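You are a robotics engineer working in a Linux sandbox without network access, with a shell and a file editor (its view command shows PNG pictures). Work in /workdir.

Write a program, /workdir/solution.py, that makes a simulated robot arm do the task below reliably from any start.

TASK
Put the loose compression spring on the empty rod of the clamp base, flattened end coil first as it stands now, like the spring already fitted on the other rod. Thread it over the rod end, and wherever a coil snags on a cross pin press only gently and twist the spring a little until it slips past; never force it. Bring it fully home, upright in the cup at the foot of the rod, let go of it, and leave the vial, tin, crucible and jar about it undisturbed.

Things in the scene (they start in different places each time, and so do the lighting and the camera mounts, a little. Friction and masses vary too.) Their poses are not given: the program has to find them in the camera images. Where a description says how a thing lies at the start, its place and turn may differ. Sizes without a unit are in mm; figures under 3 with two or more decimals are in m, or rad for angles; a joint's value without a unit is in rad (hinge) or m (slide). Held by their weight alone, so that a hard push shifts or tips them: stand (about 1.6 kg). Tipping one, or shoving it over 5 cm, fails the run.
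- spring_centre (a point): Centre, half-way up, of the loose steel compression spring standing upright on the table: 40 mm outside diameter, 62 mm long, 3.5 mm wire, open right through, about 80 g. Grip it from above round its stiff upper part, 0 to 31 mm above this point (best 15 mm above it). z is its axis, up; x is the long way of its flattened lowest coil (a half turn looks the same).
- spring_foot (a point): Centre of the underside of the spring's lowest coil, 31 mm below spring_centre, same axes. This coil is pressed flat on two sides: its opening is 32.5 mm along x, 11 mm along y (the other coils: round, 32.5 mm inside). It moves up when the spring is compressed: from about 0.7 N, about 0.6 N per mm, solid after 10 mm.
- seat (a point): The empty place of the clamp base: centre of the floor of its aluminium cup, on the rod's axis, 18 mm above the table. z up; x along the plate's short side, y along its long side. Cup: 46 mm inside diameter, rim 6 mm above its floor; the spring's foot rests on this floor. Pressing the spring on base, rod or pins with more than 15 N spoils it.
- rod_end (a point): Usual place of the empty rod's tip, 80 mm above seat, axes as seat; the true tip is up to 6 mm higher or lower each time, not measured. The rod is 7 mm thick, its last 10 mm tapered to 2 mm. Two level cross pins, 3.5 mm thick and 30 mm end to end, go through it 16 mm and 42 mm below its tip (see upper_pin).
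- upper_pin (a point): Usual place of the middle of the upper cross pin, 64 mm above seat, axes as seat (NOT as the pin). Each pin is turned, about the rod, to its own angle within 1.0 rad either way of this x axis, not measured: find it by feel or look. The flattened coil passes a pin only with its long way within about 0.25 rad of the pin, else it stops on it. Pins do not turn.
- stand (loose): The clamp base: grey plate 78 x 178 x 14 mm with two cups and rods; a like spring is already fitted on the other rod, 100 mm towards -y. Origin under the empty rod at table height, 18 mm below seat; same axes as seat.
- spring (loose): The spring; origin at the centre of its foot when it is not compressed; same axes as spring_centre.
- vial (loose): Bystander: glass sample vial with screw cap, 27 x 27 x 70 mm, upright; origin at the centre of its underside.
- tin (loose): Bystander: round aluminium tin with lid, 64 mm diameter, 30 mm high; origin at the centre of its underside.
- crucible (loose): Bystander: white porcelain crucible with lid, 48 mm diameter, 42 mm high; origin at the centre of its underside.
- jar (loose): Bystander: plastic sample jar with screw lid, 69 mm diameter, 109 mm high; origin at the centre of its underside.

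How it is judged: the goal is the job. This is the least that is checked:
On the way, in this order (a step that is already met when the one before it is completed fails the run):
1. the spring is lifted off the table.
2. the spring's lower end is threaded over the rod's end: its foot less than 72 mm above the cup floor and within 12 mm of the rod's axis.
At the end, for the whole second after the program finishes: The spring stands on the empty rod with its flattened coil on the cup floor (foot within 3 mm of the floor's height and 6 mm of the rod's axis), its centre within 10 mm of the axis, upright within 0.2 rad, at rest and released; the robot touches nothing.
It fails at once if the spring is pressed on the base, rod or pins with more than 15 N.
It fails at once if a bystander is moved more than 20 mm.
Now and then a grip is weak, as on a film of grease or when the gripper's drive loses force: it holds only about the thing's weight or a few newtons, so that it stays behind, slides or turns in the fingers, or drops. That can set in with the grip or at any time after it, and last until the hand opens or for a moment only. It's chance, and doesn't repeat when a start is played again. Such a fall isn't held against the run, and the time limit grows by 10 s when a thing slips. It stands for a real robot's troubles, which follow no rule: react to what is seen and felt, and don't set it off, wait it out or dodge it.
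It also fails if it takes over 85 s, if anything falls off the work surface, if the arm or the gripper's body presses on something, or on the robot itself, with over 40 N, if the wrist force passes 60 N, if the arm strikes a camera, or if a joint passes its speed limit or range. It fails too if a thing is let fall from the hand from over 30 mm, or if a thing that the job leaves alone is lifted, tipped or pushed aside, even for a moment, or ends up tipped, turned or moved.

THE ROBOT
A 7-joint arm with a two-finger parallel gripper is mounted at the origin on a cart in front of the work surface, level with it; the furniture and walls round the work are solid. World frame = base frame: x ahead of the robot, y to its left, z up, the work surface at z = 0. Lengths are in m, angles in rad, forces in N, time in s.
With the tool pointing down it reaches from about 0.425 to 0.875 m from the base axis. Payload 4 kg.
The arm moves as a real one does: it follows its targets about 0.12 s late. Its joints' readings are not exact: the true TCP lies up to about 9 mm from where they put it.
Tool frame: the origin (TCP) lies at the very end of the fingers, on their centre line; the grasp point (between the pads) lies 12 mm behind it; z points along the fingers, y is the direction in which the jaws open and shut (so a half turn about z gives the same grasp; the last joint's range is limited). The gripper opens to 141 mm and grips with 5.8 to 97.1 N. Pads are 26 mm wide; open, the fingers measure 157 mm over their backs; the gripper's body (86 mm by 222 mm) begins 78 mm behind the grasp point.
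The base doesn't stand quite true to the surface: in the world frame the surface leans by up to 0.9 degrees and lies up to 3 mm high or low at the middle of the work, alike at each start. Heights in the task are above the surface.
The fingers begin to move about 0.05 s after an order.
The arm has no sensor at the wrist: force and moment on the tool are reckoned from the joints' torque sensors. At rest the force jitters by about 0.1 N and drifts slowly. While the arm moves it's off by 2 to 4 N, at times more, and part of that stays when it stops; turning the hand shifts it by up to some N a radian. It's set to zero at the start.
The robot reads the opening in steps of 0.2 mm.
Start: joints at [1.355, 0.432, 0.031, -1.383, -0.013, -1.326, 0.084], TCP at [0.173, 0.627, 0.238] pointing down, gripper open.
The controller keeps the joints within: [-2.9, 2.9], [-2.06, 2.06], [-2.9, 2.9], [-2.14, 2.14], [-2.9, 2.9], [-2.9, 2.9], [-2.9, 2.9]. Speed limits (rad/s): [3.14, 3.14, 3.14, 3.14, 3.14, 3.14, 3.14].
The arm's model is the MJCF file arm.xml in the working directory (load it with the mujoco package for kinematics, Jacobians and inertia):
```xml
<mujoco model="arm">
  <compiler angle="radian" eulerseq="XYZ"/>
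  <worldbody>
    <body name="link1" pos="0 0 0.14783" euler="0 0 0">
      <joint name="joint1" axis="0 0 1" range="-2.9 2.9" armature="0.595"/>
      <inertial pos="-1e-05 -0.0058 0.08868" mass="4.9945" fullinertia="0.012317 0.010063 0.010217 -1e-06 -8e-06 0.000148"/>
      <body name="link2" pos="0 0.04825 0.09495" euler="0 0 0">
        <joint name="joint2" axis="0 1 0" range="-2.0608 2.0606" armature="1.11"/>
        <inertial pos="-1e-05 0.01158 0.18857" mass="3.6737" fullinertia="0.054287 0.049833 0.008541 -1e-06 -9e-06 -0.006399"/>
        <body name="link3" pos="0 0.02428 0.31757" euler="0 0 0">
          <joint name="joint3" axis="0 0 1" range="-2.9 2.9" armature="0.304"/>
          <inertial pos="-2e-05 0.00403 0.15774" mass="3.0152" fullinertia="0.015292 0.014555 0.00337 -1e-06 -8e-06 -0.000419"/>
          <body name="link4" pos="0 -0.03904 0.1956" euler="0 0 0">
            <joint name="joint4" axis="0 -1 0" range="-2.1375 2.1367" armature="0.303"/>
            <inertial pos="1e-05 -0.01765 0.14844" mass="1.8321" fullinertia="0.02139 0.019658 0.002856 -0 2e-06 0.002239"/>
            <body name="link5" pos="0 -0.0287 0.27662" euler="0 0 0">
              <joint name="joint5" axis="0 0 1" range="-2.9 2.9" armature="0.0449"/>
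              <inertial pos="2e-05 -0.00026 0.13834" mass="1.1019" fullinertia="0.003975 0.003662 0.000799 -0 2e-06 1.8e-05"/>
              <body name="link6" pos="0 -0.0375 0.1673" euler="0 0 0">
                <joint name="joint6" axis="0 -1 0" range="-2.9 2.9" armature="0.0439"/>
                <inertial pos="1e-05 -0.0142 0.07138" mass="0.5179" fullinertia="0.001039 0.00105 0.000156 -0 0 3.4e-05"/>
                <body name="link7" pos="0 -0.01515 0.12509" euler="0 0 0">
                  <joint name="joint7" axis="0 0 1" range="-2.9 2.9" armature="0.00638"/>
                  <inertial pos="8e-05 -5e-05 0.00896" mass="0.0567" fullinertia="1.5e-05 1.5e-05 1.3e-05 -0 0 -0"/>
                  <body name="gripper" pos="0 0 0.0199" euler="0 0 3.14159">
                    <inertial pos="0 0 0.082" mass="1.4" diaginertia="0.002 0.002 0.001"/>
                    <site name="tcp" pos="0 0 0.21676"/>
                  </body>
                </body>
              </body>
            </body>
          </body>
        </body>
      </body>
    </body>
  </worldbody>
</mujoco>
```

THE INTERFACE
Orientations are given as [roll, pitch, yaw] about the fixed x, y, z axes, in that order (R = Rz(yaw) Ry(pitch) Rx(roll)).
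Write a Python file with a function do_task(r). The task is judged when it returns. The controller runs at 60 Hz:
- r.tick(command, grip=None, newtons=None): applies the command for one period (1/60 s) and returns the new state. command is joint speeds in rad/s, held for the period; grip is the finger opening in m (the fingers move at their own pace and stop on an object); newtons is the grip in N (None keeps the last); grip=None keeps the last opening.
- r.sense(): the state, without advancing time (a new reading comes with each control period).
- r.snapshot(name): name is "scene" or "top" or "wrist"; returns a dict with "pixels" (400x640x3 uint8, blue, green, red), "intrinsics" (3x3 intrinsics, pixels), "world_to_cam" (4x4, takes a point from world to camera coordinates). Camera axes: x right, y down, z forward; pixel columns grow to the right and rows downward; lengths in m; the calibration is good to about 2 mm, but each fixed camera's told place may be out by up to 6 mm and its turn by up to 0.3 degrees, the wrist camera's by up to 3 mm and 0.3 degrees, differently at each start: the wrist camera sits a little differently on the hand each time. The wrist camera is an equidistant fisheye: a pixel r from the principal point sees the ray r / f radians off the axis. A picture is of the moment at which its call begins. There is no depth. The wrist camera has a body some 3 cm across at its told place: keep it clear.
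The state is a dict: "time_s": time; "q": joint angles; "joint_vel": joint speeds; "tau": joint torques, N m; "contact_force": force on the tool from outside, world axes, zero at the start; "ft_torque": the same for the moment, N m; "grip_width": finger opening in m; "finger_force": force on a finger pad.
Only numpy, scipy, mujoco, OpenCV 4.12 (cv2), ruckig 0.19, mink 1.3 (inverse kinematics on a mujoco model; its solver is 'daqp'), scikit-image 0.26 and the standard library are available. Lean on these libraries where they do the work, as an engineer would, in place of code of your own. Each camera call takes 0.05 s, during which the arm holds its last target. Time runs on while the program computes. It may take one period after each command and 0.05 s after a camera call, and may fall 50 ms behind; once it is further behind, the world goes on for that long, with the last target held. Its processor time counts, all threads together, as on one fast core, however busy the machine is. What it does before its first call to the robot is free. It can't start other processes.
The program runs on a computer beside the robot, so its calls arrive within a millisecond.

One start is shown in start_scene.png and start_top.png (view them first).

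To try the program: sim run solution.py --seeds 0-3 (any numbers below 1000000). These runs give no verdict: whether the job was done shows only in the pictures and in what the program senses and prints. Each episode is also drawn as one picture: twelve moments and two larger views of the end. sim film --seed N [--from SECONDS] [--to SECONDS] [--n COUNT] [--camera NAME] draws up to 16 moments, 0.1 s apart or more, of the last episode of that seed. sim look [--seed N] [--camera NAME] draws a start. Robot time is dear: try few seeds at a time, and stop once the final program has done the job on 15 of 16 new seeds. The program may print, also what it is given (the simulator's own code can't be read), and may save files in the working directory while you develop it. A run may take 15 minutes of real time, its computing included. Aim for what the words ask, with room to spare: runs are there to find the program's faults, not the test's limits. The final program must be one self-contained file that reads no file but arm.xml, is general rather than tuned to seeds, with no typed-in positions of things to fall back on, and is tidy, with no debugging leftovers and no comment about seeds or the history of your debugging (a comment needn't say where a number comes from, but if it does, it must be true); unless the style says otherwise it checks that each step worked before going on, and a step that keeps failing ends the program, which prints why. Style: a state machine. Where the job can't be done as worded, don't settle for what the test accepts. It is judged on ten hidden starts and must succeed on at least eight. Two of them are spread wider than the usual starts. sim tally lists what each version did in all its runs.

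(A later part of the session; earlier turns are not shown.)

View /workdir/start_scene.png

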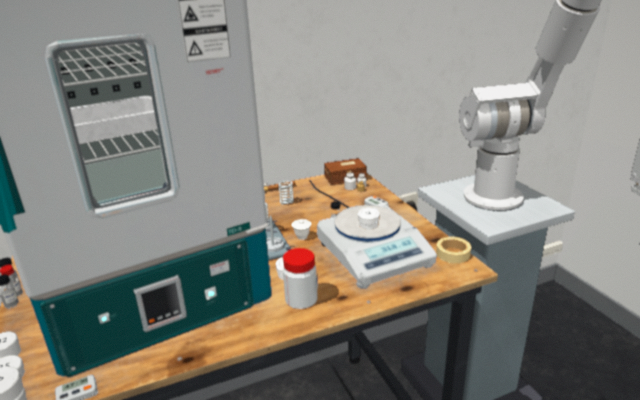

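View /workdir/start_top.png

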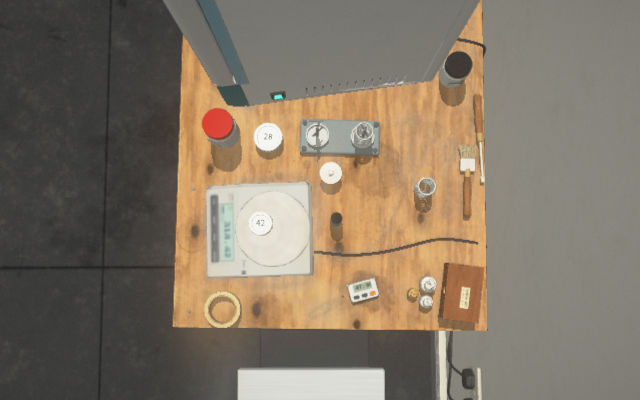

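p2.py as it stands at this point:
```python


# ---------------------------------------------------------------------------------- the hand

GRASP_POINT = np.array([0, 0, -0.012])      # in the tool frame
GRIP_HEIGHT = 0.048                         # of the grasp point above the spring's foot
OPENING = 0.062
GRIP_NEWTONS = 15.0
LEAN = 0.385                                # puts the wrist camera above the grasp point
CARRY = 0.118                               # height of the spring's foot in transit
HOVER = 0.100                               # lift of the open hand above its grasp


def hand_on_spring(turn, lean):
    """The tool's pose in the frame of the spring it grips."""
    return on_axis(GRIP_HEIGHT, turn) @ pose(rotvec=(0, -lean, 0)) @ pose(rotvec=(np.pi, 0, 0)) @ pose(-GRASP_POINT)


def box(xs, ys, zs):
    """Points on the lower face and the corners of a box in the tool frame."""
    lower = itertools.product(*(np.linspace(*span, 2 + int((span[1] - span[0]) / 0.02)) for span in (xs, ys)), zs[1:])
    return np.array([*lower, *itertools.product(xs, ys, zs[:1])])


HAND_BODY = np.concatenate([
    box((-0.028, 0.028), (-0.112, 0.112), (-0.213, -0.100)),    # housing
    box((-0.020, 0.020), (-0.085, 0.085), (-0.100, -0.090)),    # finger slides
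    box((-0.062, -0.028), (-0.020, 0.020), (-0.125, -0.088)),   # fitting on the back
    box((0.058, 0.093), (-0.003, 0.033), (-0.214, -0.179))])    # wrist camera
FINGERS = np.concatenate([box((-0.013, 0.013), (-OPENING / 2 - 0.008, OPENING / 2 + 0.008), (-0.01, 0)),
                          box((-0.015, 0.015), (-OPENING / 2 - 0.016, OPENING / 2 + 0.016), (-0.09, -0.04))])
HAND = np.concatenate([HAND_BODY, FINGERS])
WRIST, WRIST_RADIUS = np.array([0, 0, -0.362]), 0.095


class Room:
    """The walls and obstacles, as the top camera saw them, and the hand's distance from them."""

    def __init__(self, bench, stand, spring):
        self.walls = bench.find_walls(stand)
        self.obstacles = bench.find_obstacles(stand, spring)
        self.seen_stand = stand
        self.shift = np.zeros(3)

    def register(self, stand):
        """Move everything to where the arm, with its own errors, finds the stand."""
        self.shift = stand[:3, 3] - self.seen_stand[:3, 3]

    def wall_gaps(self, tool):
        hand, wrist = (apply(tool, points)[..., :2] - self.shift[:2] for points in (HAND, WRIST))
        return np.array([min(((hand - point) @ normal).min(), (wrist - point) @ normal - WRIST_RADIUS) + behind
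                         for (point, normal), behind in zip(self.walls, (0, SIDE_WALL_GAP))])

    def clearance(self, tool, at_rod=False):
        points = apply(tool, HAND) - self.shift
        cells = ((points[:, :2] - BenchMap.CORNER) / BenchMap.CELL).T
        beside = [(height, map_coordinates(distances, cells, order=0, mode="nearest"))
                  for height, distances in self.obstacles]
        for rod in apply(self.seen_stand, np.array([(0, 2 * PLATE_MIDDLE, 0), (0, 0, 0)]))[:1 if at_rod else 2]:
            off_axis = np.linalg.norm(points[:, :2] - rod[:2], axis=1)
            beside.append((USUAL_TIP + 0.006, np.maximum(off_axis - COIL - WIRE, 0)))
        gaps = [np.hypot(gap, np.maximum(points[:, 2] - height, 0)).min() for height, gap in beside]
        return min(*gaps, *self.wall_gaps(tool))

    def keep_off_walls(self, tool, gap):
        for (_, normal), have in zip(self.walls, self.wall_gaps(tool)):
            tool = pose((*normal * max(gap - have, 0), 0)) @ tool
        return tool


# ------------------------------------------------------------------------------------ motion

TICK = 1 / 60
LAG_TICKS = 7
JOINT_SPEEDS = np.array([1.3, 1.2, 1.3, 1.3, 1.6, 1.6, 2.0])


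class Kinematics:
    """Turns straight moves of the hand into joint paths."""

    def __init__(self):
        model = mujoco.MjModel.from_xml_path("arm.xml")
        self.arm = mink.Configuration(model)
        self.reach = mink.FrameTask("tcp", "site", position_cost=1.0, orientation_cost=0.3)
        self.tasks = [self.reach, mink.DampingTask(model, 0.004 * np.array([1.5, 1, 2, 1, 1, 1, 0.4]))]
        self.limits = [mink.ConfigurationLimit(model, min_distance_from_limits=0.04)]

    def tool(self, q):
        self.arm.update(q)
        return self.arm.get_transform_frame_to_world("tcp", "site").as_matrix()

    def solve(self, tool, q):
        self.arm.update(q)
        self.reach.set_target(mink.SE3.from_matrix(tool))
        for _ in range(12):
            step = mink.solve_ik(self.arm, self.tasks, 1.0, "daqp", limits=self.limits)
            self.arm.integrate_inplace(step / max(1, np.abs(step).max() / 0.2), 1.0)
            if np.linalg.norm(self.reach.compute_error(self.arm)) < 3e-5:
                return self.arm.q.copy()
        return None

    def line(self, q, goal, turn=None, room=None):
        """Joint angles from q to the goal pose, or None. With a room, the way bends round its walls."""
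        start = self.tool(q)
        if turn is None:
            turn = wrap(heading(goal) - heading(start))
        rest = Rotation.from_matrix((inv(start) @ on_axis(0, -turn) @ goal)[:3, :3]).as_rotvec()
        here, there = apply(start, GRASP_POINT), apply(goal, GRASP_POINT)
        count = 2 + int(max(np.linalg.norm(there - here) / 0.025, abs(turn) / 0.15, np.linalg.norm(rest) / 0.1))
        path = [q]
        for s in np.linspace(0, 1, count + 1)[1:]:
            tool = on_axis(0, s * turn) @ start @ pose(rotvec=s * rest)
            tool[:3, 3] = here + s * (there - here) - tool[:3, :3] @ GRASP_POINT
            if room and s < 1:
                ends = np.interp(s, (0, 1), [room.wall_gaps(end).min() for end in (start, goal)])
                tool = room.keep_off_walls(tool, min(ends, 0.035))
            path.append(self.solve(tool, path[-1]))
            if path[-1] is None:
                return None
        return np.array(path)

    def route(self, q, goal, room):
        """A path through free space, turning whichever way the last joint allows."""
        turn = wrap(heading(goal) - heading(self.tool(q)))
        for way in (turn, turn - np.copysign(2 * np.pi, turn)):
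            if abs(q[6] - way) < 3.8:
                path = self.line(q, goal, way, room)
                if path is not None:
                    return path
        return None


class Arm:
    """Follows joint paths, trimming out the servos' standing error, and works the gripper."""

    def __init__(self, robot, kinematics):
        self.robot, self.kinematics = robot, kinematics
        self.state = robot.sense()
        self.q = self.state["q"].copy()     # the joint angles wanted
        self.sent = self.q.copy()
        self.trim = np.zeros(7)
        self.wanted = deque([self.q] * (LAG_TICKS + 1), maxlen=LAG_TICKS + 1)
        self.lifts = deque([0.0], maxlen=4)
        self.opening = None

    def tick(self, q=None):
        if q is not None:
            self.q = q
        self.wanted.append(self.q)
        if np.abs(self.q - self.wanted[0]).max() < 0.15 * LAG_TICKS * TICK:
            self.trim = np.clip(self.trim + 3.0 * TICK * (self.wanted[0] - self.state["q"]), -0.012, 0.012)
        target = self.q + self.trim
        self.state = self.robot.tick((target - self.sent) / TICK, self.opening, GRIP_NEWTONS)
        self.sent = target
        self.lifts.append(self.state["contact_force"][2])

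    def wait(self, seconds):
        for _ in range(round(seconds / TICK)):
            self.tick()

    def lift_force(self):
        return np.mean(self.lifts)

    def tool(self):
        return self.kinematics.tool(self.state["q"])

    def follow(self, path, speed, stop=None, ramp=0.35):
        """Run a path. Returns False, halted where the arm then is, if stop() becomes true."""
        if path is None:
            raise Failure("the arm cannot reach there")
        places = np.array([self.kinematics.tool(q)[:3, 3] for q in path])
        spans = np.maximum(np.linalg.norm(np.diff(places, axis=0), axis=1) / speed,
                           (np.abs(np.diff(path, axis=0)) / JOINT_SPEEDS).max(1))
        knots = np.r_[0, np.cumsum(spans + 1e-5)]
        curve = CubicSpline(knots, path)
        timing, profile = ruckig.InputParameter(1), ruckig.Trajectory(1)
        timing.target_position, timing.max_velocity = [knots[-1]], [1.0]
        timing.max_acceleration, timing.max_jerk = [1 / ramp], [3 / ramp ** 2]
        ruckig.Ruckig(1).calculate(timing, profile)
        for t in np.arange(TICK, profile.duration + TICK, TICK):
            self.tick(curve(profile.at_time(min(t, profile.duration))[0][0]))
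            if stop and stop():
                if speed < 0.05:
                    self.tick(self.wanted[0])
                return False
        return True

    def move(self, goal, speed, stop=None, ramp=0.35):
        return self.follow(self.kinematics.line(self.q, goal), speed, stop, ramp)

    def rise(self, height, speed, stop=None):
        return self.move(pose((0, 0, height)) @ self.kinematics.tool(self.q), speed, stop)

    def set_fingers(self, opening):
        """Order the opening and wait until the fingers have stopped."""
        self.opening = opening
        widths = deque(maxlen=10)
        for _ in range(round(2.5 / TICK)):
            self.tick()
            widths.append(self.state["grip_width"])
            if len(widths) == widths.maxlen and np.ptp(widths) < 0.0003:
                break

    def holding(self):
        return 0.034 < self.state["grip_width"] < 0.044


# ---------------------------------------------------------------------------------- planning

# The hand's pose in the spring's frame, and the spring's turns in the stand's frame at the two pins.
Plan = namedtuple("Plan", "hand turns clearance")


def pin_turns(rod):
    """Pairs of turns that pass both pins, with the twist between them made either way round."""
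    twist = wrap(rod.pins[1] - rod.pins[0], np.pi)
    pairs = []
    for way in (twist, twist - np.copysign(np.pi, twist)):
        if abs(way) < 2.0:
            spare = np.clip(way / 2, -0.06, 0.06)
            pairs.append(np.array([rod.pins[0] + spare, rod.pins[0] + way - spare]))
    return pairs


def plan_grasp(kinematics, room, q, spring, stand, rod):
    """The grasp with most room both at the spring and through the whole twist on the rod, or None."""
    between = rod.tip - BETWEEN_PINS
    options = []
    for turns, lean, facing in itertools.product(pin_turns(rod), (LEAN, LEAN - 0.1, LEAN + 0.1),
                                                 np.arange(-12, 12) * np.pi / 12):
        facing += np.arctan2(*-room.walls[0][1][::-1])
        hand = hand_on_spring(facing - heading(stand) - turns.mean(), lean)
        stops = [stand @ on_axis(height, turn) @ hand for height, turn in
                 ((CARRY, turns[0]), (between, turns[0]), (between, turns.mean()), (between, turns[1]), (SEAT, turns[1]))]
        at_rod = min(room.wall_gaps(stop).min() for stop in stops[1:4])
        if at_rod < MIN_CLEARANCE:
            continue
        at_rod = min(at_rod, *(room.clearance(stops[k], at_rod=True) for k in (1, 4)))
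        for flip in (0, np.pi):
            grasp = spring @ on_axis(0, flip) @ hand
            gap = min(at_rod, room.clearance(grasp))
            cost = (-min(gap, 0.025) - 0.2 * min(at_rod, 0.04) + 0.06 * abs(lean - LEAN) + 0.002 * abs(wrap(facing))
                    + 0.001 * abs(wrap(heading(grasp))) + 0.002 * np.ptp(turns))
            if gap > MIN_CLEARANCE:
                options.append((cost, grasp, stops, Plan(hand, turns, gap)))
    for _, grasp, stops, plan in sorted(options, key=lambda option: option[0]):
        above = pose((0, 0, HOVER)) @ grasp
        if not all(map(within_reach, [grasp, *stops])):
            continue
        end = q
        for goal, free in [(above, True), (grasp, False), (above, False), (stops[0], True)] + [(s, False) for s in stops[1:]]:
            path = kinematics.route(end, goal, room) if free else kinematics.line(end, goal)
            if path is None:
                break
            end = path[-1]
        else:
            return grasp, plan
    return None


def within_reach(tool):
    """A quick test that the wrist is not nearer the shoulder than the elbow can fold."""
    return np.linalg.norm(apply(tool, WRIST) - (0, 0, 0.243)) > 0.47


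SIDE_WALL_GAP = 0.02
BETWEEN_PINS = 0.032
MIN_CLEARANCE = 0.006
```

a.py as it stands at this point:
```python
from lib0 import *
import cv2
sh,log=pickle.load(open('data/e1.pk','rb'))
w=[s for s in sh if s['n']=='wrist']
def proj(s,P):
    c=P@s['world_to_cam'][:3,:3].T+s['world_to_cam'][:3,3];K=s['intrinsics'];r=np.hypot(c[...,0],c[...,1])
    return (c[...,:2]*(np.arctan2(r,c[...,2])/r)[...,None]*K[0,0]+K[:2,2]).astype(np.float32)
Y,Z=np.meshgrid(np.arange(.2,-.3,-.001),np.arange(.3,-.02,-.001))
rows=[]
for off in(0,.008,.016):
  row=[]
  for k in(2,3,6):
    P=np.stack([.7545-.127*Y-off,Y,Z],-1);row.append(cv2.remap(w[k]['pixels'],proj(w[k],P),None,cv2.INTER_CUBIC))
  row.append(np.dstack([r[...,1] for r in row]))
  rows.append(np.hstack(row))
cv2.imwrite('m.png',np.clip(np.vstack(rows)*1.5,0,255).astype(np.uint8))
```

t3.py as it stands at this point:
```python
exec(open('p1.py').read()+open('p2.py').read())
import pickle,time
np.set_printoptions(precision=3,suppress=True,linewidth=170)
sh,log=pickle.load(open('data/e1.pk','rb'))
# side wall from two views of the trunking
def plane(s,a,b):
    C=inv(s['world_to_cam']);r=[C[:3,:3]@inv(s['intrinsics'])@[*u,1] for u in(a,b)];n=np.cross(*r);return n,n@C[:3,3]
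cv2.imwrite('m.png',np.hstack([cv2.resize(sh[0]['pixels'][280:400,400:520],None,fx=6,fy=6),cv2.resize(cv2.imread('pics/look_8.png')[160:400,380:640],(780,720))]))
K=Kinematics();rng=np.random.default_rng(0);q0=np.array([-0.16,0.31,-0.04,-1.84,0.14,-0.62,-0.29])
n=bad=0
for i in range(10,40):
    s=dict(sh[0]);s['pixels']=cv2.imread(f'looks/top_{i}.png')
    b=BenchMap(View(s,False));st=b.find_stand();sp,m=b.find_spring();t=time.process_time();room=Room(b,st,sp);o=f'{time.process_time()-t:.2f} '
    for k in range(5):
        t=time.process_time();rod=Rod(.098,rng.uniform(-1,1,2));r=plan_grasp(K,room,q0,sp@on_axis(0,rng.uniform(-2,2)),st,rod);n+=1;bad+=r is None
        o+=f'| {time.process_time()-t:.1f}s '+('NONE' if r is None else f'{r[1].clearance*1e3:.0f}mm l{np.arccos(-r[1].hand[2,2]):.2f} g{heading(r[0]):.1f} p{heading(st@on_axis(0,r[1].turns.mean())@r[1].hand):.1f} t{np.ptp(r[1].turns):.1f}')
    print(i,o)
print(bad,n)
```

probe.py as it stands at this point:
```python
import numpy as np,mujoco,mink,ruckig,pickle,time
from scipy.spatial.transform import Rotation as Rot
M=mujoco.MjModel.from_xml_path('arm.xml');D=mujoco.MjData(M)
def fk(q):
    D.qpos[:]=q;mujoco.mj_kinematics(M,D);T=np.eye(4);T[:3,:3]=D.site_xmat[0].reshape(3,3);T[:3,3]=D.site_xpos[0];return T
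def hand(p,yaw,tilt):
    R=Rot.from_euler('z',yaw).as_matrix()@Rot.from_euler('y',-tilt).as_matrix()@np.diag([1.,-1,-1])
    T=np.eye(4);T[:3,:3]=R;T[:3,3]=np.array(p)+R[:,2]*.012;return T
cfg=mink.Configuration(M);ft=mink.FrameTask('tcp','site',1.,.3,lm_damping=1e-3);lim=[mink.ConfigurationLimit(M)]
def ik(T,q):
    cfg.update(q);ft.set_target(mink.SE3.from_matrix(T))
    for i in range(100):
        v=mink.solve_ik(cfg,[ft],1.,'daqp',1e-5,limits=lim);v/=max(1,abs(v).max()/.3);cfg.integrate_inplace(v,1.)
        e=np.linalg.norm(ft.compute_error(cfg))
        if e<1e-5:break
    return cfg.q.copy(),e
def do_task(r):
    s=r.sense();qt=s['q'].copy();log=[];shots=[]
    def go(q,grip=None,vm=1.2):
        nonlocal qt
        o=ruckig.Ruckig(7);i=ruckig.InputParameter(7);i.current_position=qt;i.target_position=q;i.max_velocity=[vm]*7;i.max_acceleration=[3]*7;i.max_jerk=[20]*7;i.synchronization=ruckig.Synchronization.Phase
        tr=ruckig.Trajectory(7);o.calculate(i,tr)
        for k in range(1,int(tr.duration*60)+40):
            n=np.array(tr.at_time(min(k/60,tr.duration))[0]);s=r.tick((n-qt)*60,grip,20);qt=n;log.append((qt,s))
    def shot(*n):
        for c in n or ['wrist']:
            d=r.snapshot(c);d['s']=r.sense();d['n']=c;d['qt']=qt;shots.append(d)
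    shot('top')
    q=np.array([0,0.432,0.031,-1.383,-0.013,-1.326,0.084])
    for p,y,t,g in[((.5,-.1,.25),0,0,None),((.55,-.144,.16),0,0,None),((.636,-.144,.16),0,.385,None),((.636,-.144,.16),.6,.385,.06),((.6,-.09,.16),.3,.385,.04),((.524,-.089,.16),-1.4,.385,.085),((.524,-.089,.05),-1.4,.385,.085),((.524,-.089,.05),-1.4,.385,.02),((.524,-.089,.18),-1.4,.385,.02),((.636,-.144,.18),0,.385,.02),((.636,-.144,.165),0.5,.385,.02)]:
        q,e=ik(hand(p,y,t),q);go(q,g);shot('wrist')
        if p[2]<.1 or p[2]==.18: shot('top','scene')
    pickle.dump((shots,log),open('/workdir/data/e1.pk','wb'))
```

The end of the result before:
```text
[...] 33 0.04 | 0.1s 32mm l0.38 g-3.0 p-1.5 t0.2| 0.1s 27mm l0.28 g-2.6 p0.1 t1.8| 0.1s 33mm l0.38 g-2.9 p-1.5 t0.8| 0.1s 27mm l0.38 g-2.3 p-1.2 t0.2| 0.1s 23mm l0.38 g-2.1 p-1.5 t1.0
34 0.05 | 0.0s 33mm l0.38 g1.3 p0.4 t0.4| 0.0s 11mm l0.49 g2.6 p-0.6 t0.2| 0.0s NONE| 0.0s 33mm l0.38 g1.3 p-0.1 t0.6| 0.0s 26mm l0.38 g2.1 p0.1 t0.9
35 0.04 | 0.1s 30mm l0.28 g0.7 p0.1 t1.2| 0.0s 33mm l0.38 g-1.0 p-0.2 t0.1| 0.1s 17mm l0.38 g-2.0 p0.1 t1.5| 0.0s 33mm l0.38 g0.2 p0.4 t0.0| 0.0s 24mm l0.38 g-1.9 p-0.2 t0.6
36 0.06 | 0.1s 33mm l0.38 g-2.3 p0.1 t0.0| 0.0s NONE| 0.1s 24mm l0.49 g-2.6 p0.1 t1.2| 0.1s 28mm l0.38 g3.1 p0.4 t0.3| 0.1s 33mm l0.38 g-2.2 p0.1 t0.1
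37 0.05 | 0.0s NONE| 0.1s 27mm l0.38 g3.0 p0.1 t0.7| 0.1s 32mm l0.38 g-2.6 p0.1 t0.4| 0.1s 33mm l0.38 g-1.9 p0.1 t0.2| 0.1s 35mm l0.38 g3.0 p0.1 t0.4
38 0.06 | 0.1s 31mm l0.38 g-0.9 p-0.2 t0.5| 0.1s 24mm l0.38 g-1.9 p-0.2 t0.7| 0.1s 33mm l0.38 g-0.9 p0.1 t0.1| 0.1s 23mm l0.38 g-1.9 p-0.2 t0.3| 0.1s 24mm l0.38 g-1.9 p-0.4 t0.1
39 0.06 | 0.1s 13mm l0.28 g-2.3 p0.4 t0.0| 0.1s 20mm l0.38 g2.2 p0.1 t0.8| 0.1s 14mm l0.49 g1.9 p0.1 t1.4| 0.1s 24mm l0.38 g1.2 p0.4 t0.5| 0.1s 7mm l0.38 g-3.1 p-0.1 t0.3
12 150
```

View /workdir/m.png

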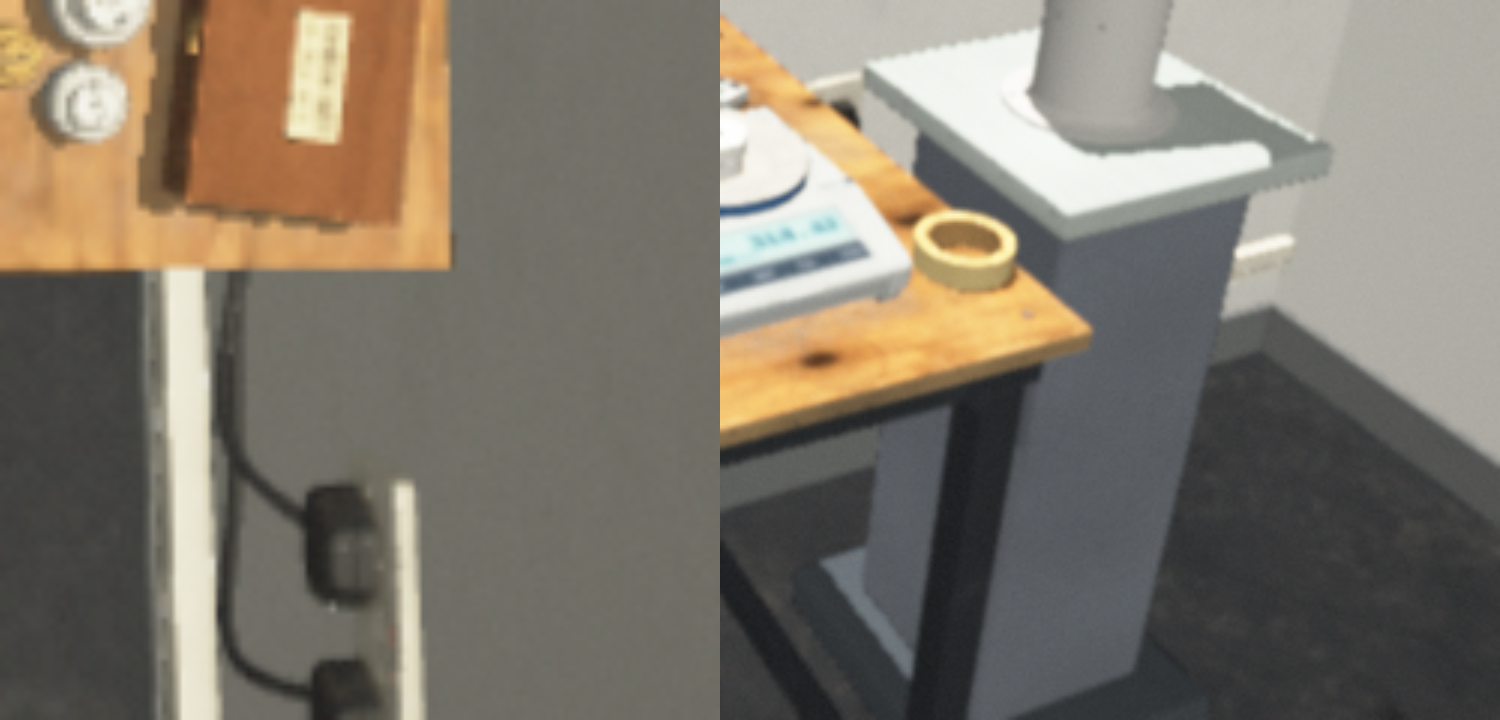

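```bash
cd /workdir; cat > t4.py <<'E'
src=open('p1.py').read()+open('p2.py').read()
src=src.replace("        if at_rod < MIN_CLEARANCE:\n","        DBG['wall']=max(DBG.get('wall',-1),round(at_rod*1e3))\n        if at_rod < MIN_CLEARANCE:\n")
src=src.replace("        for flip in (0, np.pi):\n","        DBG['rod']=max(DBG.get('rod',-1),round(at_rod*1e3))\n        for flip in (0, np.pi):\n")
src=src.replace("            if gap > MIN_CLEARANCE:\n","            DBG.setdefault('g',[]).append((round(float(heading(grasp)),1),round(gap*1e3),int(within_reach(grasp))))\n            if gap > MIN_CLEARANCE:\n")
src=src.replace("            if path is None:\n                break","            if path is None:\n                DBG.setdefault('ik',[]).append((round(float(heading(goal)),1),round(float(goal[2,3]),2)));break")
exec(src)
import pickle,time
sh,log=pickle.load(open('data/e1.pk','rb'))
K=Kinematics();rng=np.random.default_rng(0);q0=np.array([-0.16,0.31,-0.04,-1.84,0.14,-0.62,-0.29])
n=bad=0;cl=[]
for i in range(10,40):
    s=dict(sh[0]);s['pixels']=cv2.imread(f'looks/top_{i}.png')
    b=BenchMap(View(s,False));st=b.find_stand();sp,m=b.find_spring();room=Room(b,st,sp)
    for k in range(10):
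        DBG={};rod=Rod(.098,rng.uniform(-1,1,2));r=plan_grasp(K,room,q0,sp@on_axis(0,rng.uniform(-2,2)),st,rod);n+=1;bad+=r is None
        if r is None:print(i,sp[:2,3].round(2),np.ptp(rod.pins).round(2),str(DBG)[:300])
        else:cl.append(r[1].clearance)
print(bad,n,np.percentile(cl,[5,10,25,50]))
E
OMP_NUM_THREADS=1 python t4.py
```

```text
10 [ 0.53 -0.1 ] 1.59 {'wall': 5}
10 [ 0.53 -0.1 ] 1.65 {'wall': 7, 'rod': 7, 'g': [(-0.1, 2, 0), (3.0, -47, 1)]}
10 [ 0.53 -0.1 ] 1.38 {'wall': 13, 'rod': 13, 'g': [(0.5, 13, 0), (-2.6, -40, 1)]}
11 [ 0.35 -0.23] 0.81 {'wall': 35, 'rod': 26, 'g': [(1.8, -44, 1), (-1.3, 16, 0), (1.8, -12, 1), (-1.3, 13, 0), (1.6, -81, 1), (-1.6, 14, 0), (1.8, -74, 1), (-1.3, 17, 0), (2.1, -57, 1), (-1.1, 14, 0)]}
11 [ 0.35 -0.23] 1.5 {'wall': 5}
11 [ 0.35 -0.23] 1.27 {'wall': 16, 'rod': 16, 'g': [(-1.4, 9, 0), (1.7, -47, 1), (-1.4, 16, 0), (1.7, -78, 1)]}
11 [ 0.35 -0.23] 1.13 {'wall': 24, 'rod': 24, 'g': [(-1.4, 16, 0), (1.8, -45, 1), (-1.4, 8, 0), (1.8, -13, 1), (-1.4, 19, 0), (1.8, -76, 1)]}
12 [ 0.37 -0.18] 1.49 {'wall': 5}
12 [ 0.37 -0.18] 1.63 {'wall': 4}
13 [ 0.47 -0.14] 1.65 {'wall': 8, 'rod': 8, 'g': [(-2.4, 1, 1), (0.8, 8, 0)]}
13 [ 0.47 -0.14] 1.55 {'wall': 5}
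15 [ 0.39 -0.2 ] 1.63 {'wall': -1}
15 [ 0.39 -0.2 ] 1.36 {'wall': 4}
16 [ 0.46 -0.26] 1.03 {'wall': 42, 'rod': 25, 'g': [(-0.9, 8, 0), (2.2, -52, 1), (-0.7, 25, 0), (2.5, -27, 1), (-0.4, 8, 0), (2.8, 3, 1), (-0.7, 24, 0), (2.5, -8, 1), (-0.9, 15, 0), (2.2, -77, 1), (-0.7, 19, 0), (2.5, -46, 1), (-0.4, 15, 0), (2.8, -8, 1)]}
19 [ 0.38 -0.19] 0.84 {'wall': 22, 'rod': 22, 'g': [(2.1, -3, 1), (-1.1, 18, 0), (2.1, -31, 1), (-1.1, 14, 0)]}
19 [ 0.38 -0.19] 0.88 {'wall': 22, 'rod': 22, 'g': [(1.5, -19, 1), (-1.7, 17, 0), (1.5, -51, 1), (-1.7, 22, 0)]}
19 [ 0.38 -0.19] 0.82 {'wall': 23, 'rod': 23, 'g': [(1.5, -19, 1), (-1.6, 19, 0), (1.5, -51, 1), (-1.6, 23, 0)]}
20 [ 0.52 -0.05] 1.2 {'wall': 25, 'rod': 21, 'g': [(0.4, 1, 0), (-2.7, -17, 1), (0.4, 5, 0), (-2.7, 5, 1), (0.4, 0, 0), (-2.7, -47, 1)]}
27 [ 0.42 -0.24] 0.81 {'wall': 24, 'rod': 24, 'g': [(1.9, -80, 1), (-1.2, 20, 0), (1.9, -109, 1), (-1.2, 24, 0)]}
27 [ 0.42 -0.24] 0.3 {'wall': 32, 'rod': 32, 'g': [(-1.2, 21, 0), (1.9, -81, 1), (-1.0, 27, 0), (2.2, -65, 1), (-0.7, 19, 0), (2.4, -41, 1), (-1.2, 11, 0), (1.9, -51, 1), (-1.0, 8, 0), (2.2, -38, 1), (-1.2, 23, 0), (1.9, -111, 1), (-1.0, 32, 0), (2.2, -90, 1), (-0.7, 23, 0), (2.4, -61, 1)]}
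27 [ 0.42 -0.24] 0.47 {'wall': 29, 'rod': 29, 'g': [(1.6, -90, 1), (-1.5, 12, 0), (1.9, -82, 1), (-1.3, 24, 0), (2.2, -65, 1), (-1.0, 12, 0), (1.6, -121, 1), (-1.5, 20, 0), (1.9, -111, 1), (-1.3, 29, 0), (2.2, -91, 1), (-1.0, 20, 0)]}
34 [ 0.46 -0.07] 1.14 {'wall': 49, 'rod': 28, 'g': [(-2.6, 1, 1), (0.5, 8, 0), (-2.4, 0, 1), (0.8, 19, 0), (-2.1, 0, 1), (1.0, 16, 0), (-2.6, 5, 1), (0.5, 9, 0), (-2.4, 0, 1), (0.8, 18, 0), (-2.1, 0, 1), (1.0, 9, 0), (-2.6, 0, 1), (0.5, 9, 0), (-2.4, 0, 1), (0.8, 21, 0), (-2.1, 0, 1), (1.0, 21, 0)]}
36 [ 0.39 -0.26] 1.15 {'wall': 33, 'rod': 25, 'g': [(1.8, -64, 1), (-1.3, 25, 0), (1.8, -32, 1), (-1.3, 17, 0), (1.6, -101, 1), (-1.6, 7, 0), (1.8, -95, 1), (-1.3, 21, 0), (2.1, -78, 1), (-1.0, 7, 0)]}
36 [ 0.39 -0.26] 1.11 {'wall': 35, 'rod': 26, 'g': [(1.7, -68, 1), (-1.4, 26, 0), (1.7, -35, 1), (-1.4, 18, 0), (1.4, -100, 1), (-1.7, 8, 0), (1.7, -99, 1), (-1.4, 21, 0), (2.0, -87, 1), (-1.2, 8, 0)]}
36 [ 0.39 -0.26] 0.85 {'wall': 44, 'rod': 36, 'g': [(1.4, -67, 1), (-1.8, 13, 0), (1.6, -69, 1), (-1.5, 35, 0), (1.9, -61, 1), (-1.2, 13, 0), (1.4, -35, 1), (-1.8, 6, 0), (1.6, -36, 1), (-1.5, 22, 0), (1.9, -30, 1), (-1.2, 6, 0), (1.4, -99, 1), (-1.8, 21, 0), (1.6, -100, 1), (-1.5, 36, 0), (1.9, -91, 1), (-1.2, 21, 0)]}
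37 [ 0.46 -0.22] 1.34 {'wall': 15, 'rod': 15, 'g': [(-1.1, 8, 0), (2.1, -27, 1), (-1.1, 15, 0), (2.1, -54, 1)]}
26 300 [0.01165551 0.01441757 0.0214071  0.02630524]
```

```bash
cd /workdir; python - <<'E'
s=open('p2.py').read()
a=s.index("        self.shift = np.zeros(3)");b=s.index("        cells = ((points")
s=s[:a]+'''        self.to_seen = np.eye(4)

    def register(self, stand):
        """Tie the room to where the arm, with its own errors, finds the stand."""
        self.to_seen = self.seen_stand @ inv(stand)

    def wall_gaps(self, tool):
        hand, wrist = (apply(self.to_seen @ tool, points)[..., :2] for points in (HAND, WRIST))
        return np.array([min(((hand - point) @ normal).min(), (wrist - point) @ normal - WRIST_RADIUS) + behind
                         for (point, normal), behind in zip(self.walls, (0, SIDE_WALL_GAP))])

    def facing_wall(self):
        return np.arctan2(*-self.walls[0][1][::-1])

    def clearance(self, tool, at_rod=False):
        points = apply(self.to_seen @ tool, HAND)
'''+s[b:]
s=s.replace('''            tool[:3, 3] = here + s * (there - here) - tool[:3, :3] @ GRASP_POINT
            if room and s < 1:
''','''            tool[:3, 3] = here + s * (there - here) - tool[:3, :3] @ GRASP_POINT
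            if room and s < 1:
                level = apply(tool, GRASP_POINT)[:2]
                radius = np.interp(s, (0, 1), np.linalg.norm([here[:2], there[:2]], axis=1))
                tool[:2, 3] += radius * unit(level) - level
''').replace("With a room, the way bends round its walls.","With a room, the way bends round base and walls.")
s=s.replace('''        if abs(way) < 2.0:
            spare = np.clip(way / 2, -0.06, 0.06)
            pairs.append(np.array([rod.pins[0] + spare, rod.pins[0] + way - spare]))
''','''        if abs(way) < 2.0:
            for play in (0.04, 0.13):       # of the 0.25 rad that the coil allows, used to shorten the twist
                spare = np.clip(way / 2, -play, play)
                pairs.append((np.array([rod.pins[0] + spare, rod.pins[0] + way - spare]), abs(spare)))
''')
s=s.replace('''    for turns, lean, facing in itertools.product(pin_turns(rod), (LEAN, LEAN - 0.1, LEAN + 0.1),
                                                 np.arange(-12, 12) * np.pi / 12):
        facing += np.arctan2(*-room.walls[0][1][::-1])
''','''    for (turns, spare), lean, facing in itertools.product(pin_turns(rod), LEANS, room.facing_wall() + HEADINGS):
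''').replace("+ 0.002 * np.ptp(turns))","+ 0.002 * np.ptp(turns) + 0.06 * spare)")
s=s.replace("> 0.47\n","> 0.44\n")
s=s[:s.index("\n\nSIDE_WALL_GAP = 0.02")]
s=s.replace('''HOVER = 0.100 ''','''LEANS = LEAN + np.array([0, -0.1, 0.1, 0.19])
HEADINGS = np.arange(-12, 12) * np.pi / 12
BETWEEN_PINS = 0.032                        # depth of the foot below the tip while it is twisted
MIN_CLEARANCE = 0.007
SIDE_WALL_GAP = 0.015                       # between the bench's right edge and the room's wall
HOVER = 0.100 ''')
a=s.index("        above = pose((0, 0, HOVER))");b=s.index("def within_reach")
s=s[:a]+'''        if can_do(kinematics, room, q, grasp, stops):
            return grasp, plan
    return None


def plan_turn_on_bench(kinematics, room, q, spring, stand, rod):
    """A grasp, and a turn of the spring where it stands, after which there is a plan; or None."""
    for turn in (0.6, -0.6, 1.1, -1.1, np.pi / 2, -np.pi / 2):
        turned = spring @ on_axis(0, turn)
        after = plan_grasp(kinematics, room, q, turned, stand, rod)
        if after is None:
            continue
        hands = [hand_on_spring(facing, lean) for lean in LEANS[:2] for facing in HEADINGS]
        gaps = [min(room.clearance(spring @ on_axis(0, s * turn) @ hand) for s in (0, 0.5, 1)) for hand in hands]
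        for k in np.argsort(gaps)[::-1]:
            if gaps[k] > MIN_CLEARANCE and can_do(kinematics, room, q, spring @ hands[k], [], turned @ hands[k]):
                return spring @ hands[k], turn
    return None


def can_do(kinematics, room, q, grasp, stops, put_down=None):
    """Whether the arm can get to the grasp, and from there to the stops on the rod or the put-down pose."""
    above = pose((0, 0, HOVER)) @ grasp
    legs = [(above, True), (grasp, False)]
    legs += [(above, False), (stops[0], True)] + [(stop, False) for stop in stops[1:]] if stops else [(put_down, False)]
    if not all(within_reach(goal) for goal, _ in legs):
        return False
    for goal, free in legs:
        path = kinematics.route(q, goal, room) if free else kinematics.line(q, goal)
        if path is None:
            return False
        q = path[-1]
    return True


'''+s[b:]
open('p2.py','w').write(s)
E
cat > p3.py <<'E'


# ----------------------------------------------------------------------------------- the job

# Views of the rod: the hand's place ahead and to the left of it, and its turn.
ROD_VIEWS = [(-0.035, 0.015, 0), (-0.005, 0.05, 0.4), (0.005, 0.015, 0), (-0.005, -0.02, -0.4)]
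GENTLE = 2.5            # N of push that ends a descent
TWIST_STEP = 0.3


class Job:
    """The state machine. Each state is a method that checks its work and returns the next state."""

    def __init__(self, robot):
        self.robot = robot
        self.kinematics = Kinematics()
        self.arm = Arm(robot, self.kinematics)
        self.mount = np.eye(4)      # correction to the wrist camera's told pose
        self.room = self.stand = self.rod = self.spring = None
        self.grasp = self.plan = None
        self.held = None            # the spring's pose in the tool frame

    def run(self):
        state = self.look_around
        while state:
            self.say(state.__name__)
            state = state()

    def say(self, text):
        print(f"{self.arm.state['time_s']:5.1f} s  {text}")

    def look(self, settle=0.25):
        """A wrist picture, and the tool's pose when it was taken."""
        self.arm.wait(settle)
        tool = self.arm.tool()
        view = View(self.robot.snapshot("wrist"), fisheye=True)
        view.from_world = self.mount @ view.from_world
        return view, tool

    def travel(self, goal, stop=None):
        return self.arm.follow(self.kinematics.route(self.arm.q, goal, self.room), 0.45, stop)

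    def look_around(self):
        bench = BenchMap(View(self.robot.snapshot("top"), fisheye=False))
        self.stand = bench.find_stand()
        self.spring, match = bench.find_spring()
        self.room = Room(bench, self.stand, self.spring)
        return self.survey_rod

    def rod_view(self, facing, ahead, left, turn):
        hand = on_axis(0.09, facing + turn - heading(self.stand)) @ pose((ahead, left, 0)) @ hand_on_spring(0, LEAN)
        return self.room.keep_off_walls(self.stand @ hand, 0.025)

    def survey_rod(self):
        for facing in self.room.facing_wall() + np.array([0, -0.8, -1.4, -2.0]):
            q = self.arm.q
            for spot in ROD_VIEWS:
                path = self.kinematics.route(q, self.rod_view(facing, *spot), self.room)
                if path is None or abs(path[-1, 3]) > 2.07:
                    break
                q = path[-1]
            else:
                break
        else:
            raise Failure("the rod is out of reach")
        views, stands = [], []
        for spot in ROD_VIEWS:
            self.travel(self.rod_view(facing, *spot))
            view, _ = self.look()
            stand, share = locate_plate(view, self.stand)
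            self.say(f"  {stand[:3,3]*1e3} {share:.2f}")
            views.append(view)
            stands.append(stand)
            self.stand = stand
            self.room.register(stand)
        self.stand, self.rod, self.mount, shares = measure_rod(views, stands)
        self.room.register(self.stand)
        self.say(f"  {self.rod} {shares} {self.mount[:3,3]*1e3} {self.stand[:3,2]}")
        self.spring = inv(self.room.to_seen) @ self.spring
        return self.choose_grasp

    def choose_grasp(self):
        found = plan_grasp(self.kinematics, self.room, self.arm.q, self.spring, self.stand, self.rod)
        if found is None:
            raise Failure("no plan")
        self.grasp, self.plan = found
        self.say(f"  {self.plan.turns} {self.plan.clearance:.3f} lean {np.arccos(-self.plan.hand[2,2]):.2f} grasp {heading(self.grasp):.2f}")
        return self.reach_spring

    def reach_spring(self):
        self.arm.opening = OPENING
        self.travel(pose((0, 0, HOVER)) @ self.grasp)
        view, _ = self.look()
        upright = self.grasp @ inv(self.plan.hand)
        spring, match = search_spring(view, upright, 0.016, 0.002)
        spring, share = fit_spring(view, spring, (0.003, 0.003, 0.002, 0.004, 0.004, 0.1))
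        self.say(f"  {match:.2f} {share:.2f} {(inv(upright) @ spring)[:3,3]*1e3} {heading(inv(upright) @ spring):.2f}")
        self.spring = spring
        self.arm.move(spring @ on_axis(0.035) @ self.plan.hand, 0.2)
        view, _ = self.look()
        spring, share = fit_spring(view, spring, (0.003, 0.003, 0.002, 0.004, 0.004, 0.1))
        self.say(f"  {share:.2f} {(inv(self.spring) @ spring)[:3,3]*1e3} {heading(inv(self.spring) @ spring):.2f}")
        self.spring = spring
        self.arm.move(spring @ self.plan.hand, 0.08)
        self.arm.wait(0.2)
        self.arm.set_fingers(0.02)
        if not self.arm.holding():
            raise Failure("missed")
        self.held = inv(self.plan.hand)
        return self.lift

    def measure_held(self):
        view, tool = self.look(0.15)
        spring, share = fit_spring(view, tool @ self.held, (0.003, 0.003, 0.003, 0.02, 0.02, 0.1))
        change = inv(tool @ self.held) @ spring
        self.held = inv(tool) @ spring
        self.say(f"  held {share:.2f} {change[:3,3]*1e3} {change[:2,2]} {heading(change):.3f} w {self.arm.state['grip_width']:.4f} {self.arm.state['finger_force']:.1f}")

    def lift(self):
        self.measure_held()
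        self.arm.rise(0.012, 0.08)
        self.measure_held()
        self.arm.rise(CARRY - 0.012, 0.2)
        self.measure_held()
        self.travel(self.on_rod(CARRY, self.plan.turns[0]))
        return self.thread

    def on_rod(self, height, turn):
        return self.stand @ on_axis(height, turn) @ inv(self.held)

    def sight_rod(self):
        view, tool = self.look()
        old = self.stand
        self.stand, shares = track_rod(view, self.stand, self.rod, tool @ self.held)
        rel = inv(self.stand) @ tool @ self.held
        self.say(f"  rod {np.round(shares,2)} moved {(inv(old) @ self.stand)[:3,3]*1e3} foot {rel[:3,3]*1e3} top {apply(rel,np.array([0,0,LENGTH]))[:2]*1e3} turn {heading(rel):.2f} F {self.arm.state['contact_force']}")

    def lower(self, height, turn, speed=0.015):
        base = self.arm.lift_force()
        done = self.arm.move(self.on_rod(height, turn), speed, lambda: self.arm.lift_force() > base + 3.5, ramp=0.2)
        self.say(f"  lower {done} {(inv(self.stand) @ self.arm.tool() @ self.held)[2,3]*1e3:.1f} {self.arm.lift_force()-base:.1f}")
        return done

    def thread(self):
        first, second = self.plan.turns
        self.sight_rod()
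        self.arm.move(self.on_rod(self.rod.tip + 0.005, first), 0.05)
        self.sight_rod()
        self.lower(self.rod.tip - 0.008, first)
        self.sight_rod()
        if not self.lower(self.rod.tip - BETWEEN_PINS, first):
            raise Failure("snag")
        self.sight_rod()
        for turn in np.linspace(first, second, 1 + int(np.ceil(abs(second - first) / TWIST_STEP)))[1:]:
            self.arm.move(self.on_rod(self.rod.tip - BETWEEN_PINS, turn), 0.05, ramp=0.25)
            self.sight_rod()
        self.lower(self.rod.tip - 0.053, second)
        self.sight_rod()
        self.lower(SEAT - 0.007, second)
        self.sight_rod()
        self.arm.move(self.on_rod(SEAT, second), 0.02)
        self.arm.set_fingers(OPENING)
        self.look()
        self.arm.rise(0.075, 0.15)
        self.look()
        self.arm.move(pose((-0.04, 0, 0)) @ self.arm.tool(), 0.15)
        self.look()
        return None


def do_task(r):
    np.set_printoptions(precision=3, suppress=True)
    try:
        Job(r).run()
    except Failure as failure:
        print(f"Stopped: {failure}")
E
cat > rec.py <<'E'


import pickle,time,traceback,os
_do=do_task
class Rec:
    def __init__(s,r):s.r=r;s.log=[];s.shots=[];s.last=None
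    def sense(s):s.last=s.r.sense();return s.last
    def tick(s,c,grip=None,newtons=None):
        s.last=s.r.tick(c,grip,newtons);j=JOB[0];s.log.append((j.arm.q,s.last));return s.last
    def snapshot(s,n):
        d=s.r.snapshot(n);j=JOB[0];s.shots.append(dict(d,n=n,s=s.last,job={k:(tuple(v) if isinstance(v,tuple) else v) for k,v in vars(j).items() if k in('stand','rod','held','mount','spring','plan')}));return d
JOB=[None]
_run=Job.run
def _r(self):JOB[0]=self;return _run(self)
Job.run=_r
def do_task(r):
    R=Rec(r)
    try:_do(R)
    except Exception:print(traceback.format_exc())
    n=len([f for f in os.listdir('/workdir/data') if f.startswith('r')])
    f=f'/workdir/data/r{n}_{time.time_ns()%1000}.pk';pickle.dump((R.shots,R.log),open(f,'wb'));print(f)
E
cat > build.sh <<'E'
cat p1.py p2.py p3.py > solution.py; cat solution.py rec.py > dev.py
E
sh build.sh; sim run dev.py --seeds 1
```

```text
seed 1: ran (31.02 s, 0.68 s of it while the program computed)
  peaks (forces smoothed over 0.04 s; joint_speed as a share of its limit): {'wrist_N': 4.16, 'joint_speed': 0.62}
  printed:
      0.0 s  look_around
      0.0 s  survey_rod
      3.4 s    [ 635.745 -140.433  -10.632] 0.87
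      4.4 s    [ 636.109 -141.3     -9.404] 0.67
      5.4 s    [ 635.792 -140.595  -10.838] 0.71
      6.5 s    [ 635.731 -140.551  -11.163] 0.91
      6.5 s    Rod(tip=np.float64(0.09679737521164963), pins=array([-0.154,  0.656])) [0.792 0.964 0.906 0.945] [ 0.305  0.598 -0.281] [ 0.025 -0.013  1.   ]
      6.5 s  choose_grasp
      6.5 s    [-0.114  0.616] 0.024 lean 0.38 grasp 0.57
      6.5 s  reach_spring
      8.1 s    0.90 1.00 [-0.441  2.304 -3.141] -0.04
      9.2 s    0.98 [ 0.716 -0.545  0.953] -0.01
     10.8 s  lift
     10.9 s    held 0.85 [0.212 1.842 0.497] [-0.003  0.006] -0.002 w 0.0388 15.0
     11.8 s    held 0.85 [-0.044  0.007 -0.184] [0.001 0.001] -0.001 w 0.0388 15.0
     12.9 s    held 0.84 [ 0.027 -0.059  0.116] [-0.001 -0.001] 0.007 w 0.0388 15.0
     13.8 s  thread
     14.0 s    rod [0.6 1.  1. ] moved [-0.101  0.464  0.769] foot [ -0.739  -2.807 117.121] top [-0.548 -2.671] turn -0.12 F [-3.571  0.787 -3.537]
     15.1 s    rod [0.58 0.84 1.  ] moved [ 0.137 -0.067  0.047] foot [ -1.277  -0.873 100.893] top [-1.216 -0.879] turn -0.12 F [-4.103  0.491 -1.837]
     16.3 s    lower True 88.8 -0.1
     16.6 s    rod [0.59 1.   0.92] moved [ 0.157 -0.177 -0.37 ] foot [-0.412 -0.256 88.946] top [-0.369 -0.321] turn -0.11 F [-5.775 -0.328 -1.817]
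     18.5 s    lower True 64.9 1.0
     18.8 s    rod [0.53 0.96 1.  ] moved [ 0.291 -0.352 -0.475] foot [-0.159  0.3   65.141] top [-0.065  0.286] turn -0.11 F [-4.914 -0.46  -0.832]
     19.5 s    rod [0.52 0.89 0.92] moved [-0.17  -0.267  0.803] foot [-1.017 -0.698 63.614] top [-0.82  -0.485] turn 0.13 F [-1.922 -2.334 -2.47 ]
     20.3 s    rod [0.49 0.67 1.  ] moved [-0.147 -0.487  0.549] foot [ 1.436  0.299 65.083] top [1.309 0.289] turn 0.38 F [-1.985 -1.638 -3.011]
     21.0 s    rod [0.38 0.75 0.97] moved [-0.229 -0.672  1.072] foot [-0.384 -0.231 64.089] top [-0.435 -0.357] turn 0.62 F [-0.262 -2.241 -1.72 ]
     22.7 s    lower True 44.0 0.8
     22.9 s    rod [0.38 0.71 1.  ] moved [ 0.14  -0.138 -0.587] foot [ 0.222  0.704 44.194] top [0.151 0.671] turn 0.62 F [-0.237 -0.676 -0.781]
     25.5 s    lower False 11.4 3.6
     25.7 s    rod [0.4 0.9 1. ] moved [ 0.179 -0.172 -0.196] foot [-0.037  0.078 11.267] top [0.139 0.095] turn 0.62 F [0.32  0.052 2.954]
    /workdir/data/r0_773.pk
seed 1 drawn, picture: /workdir/pics/film_3_1.png
1 run
```

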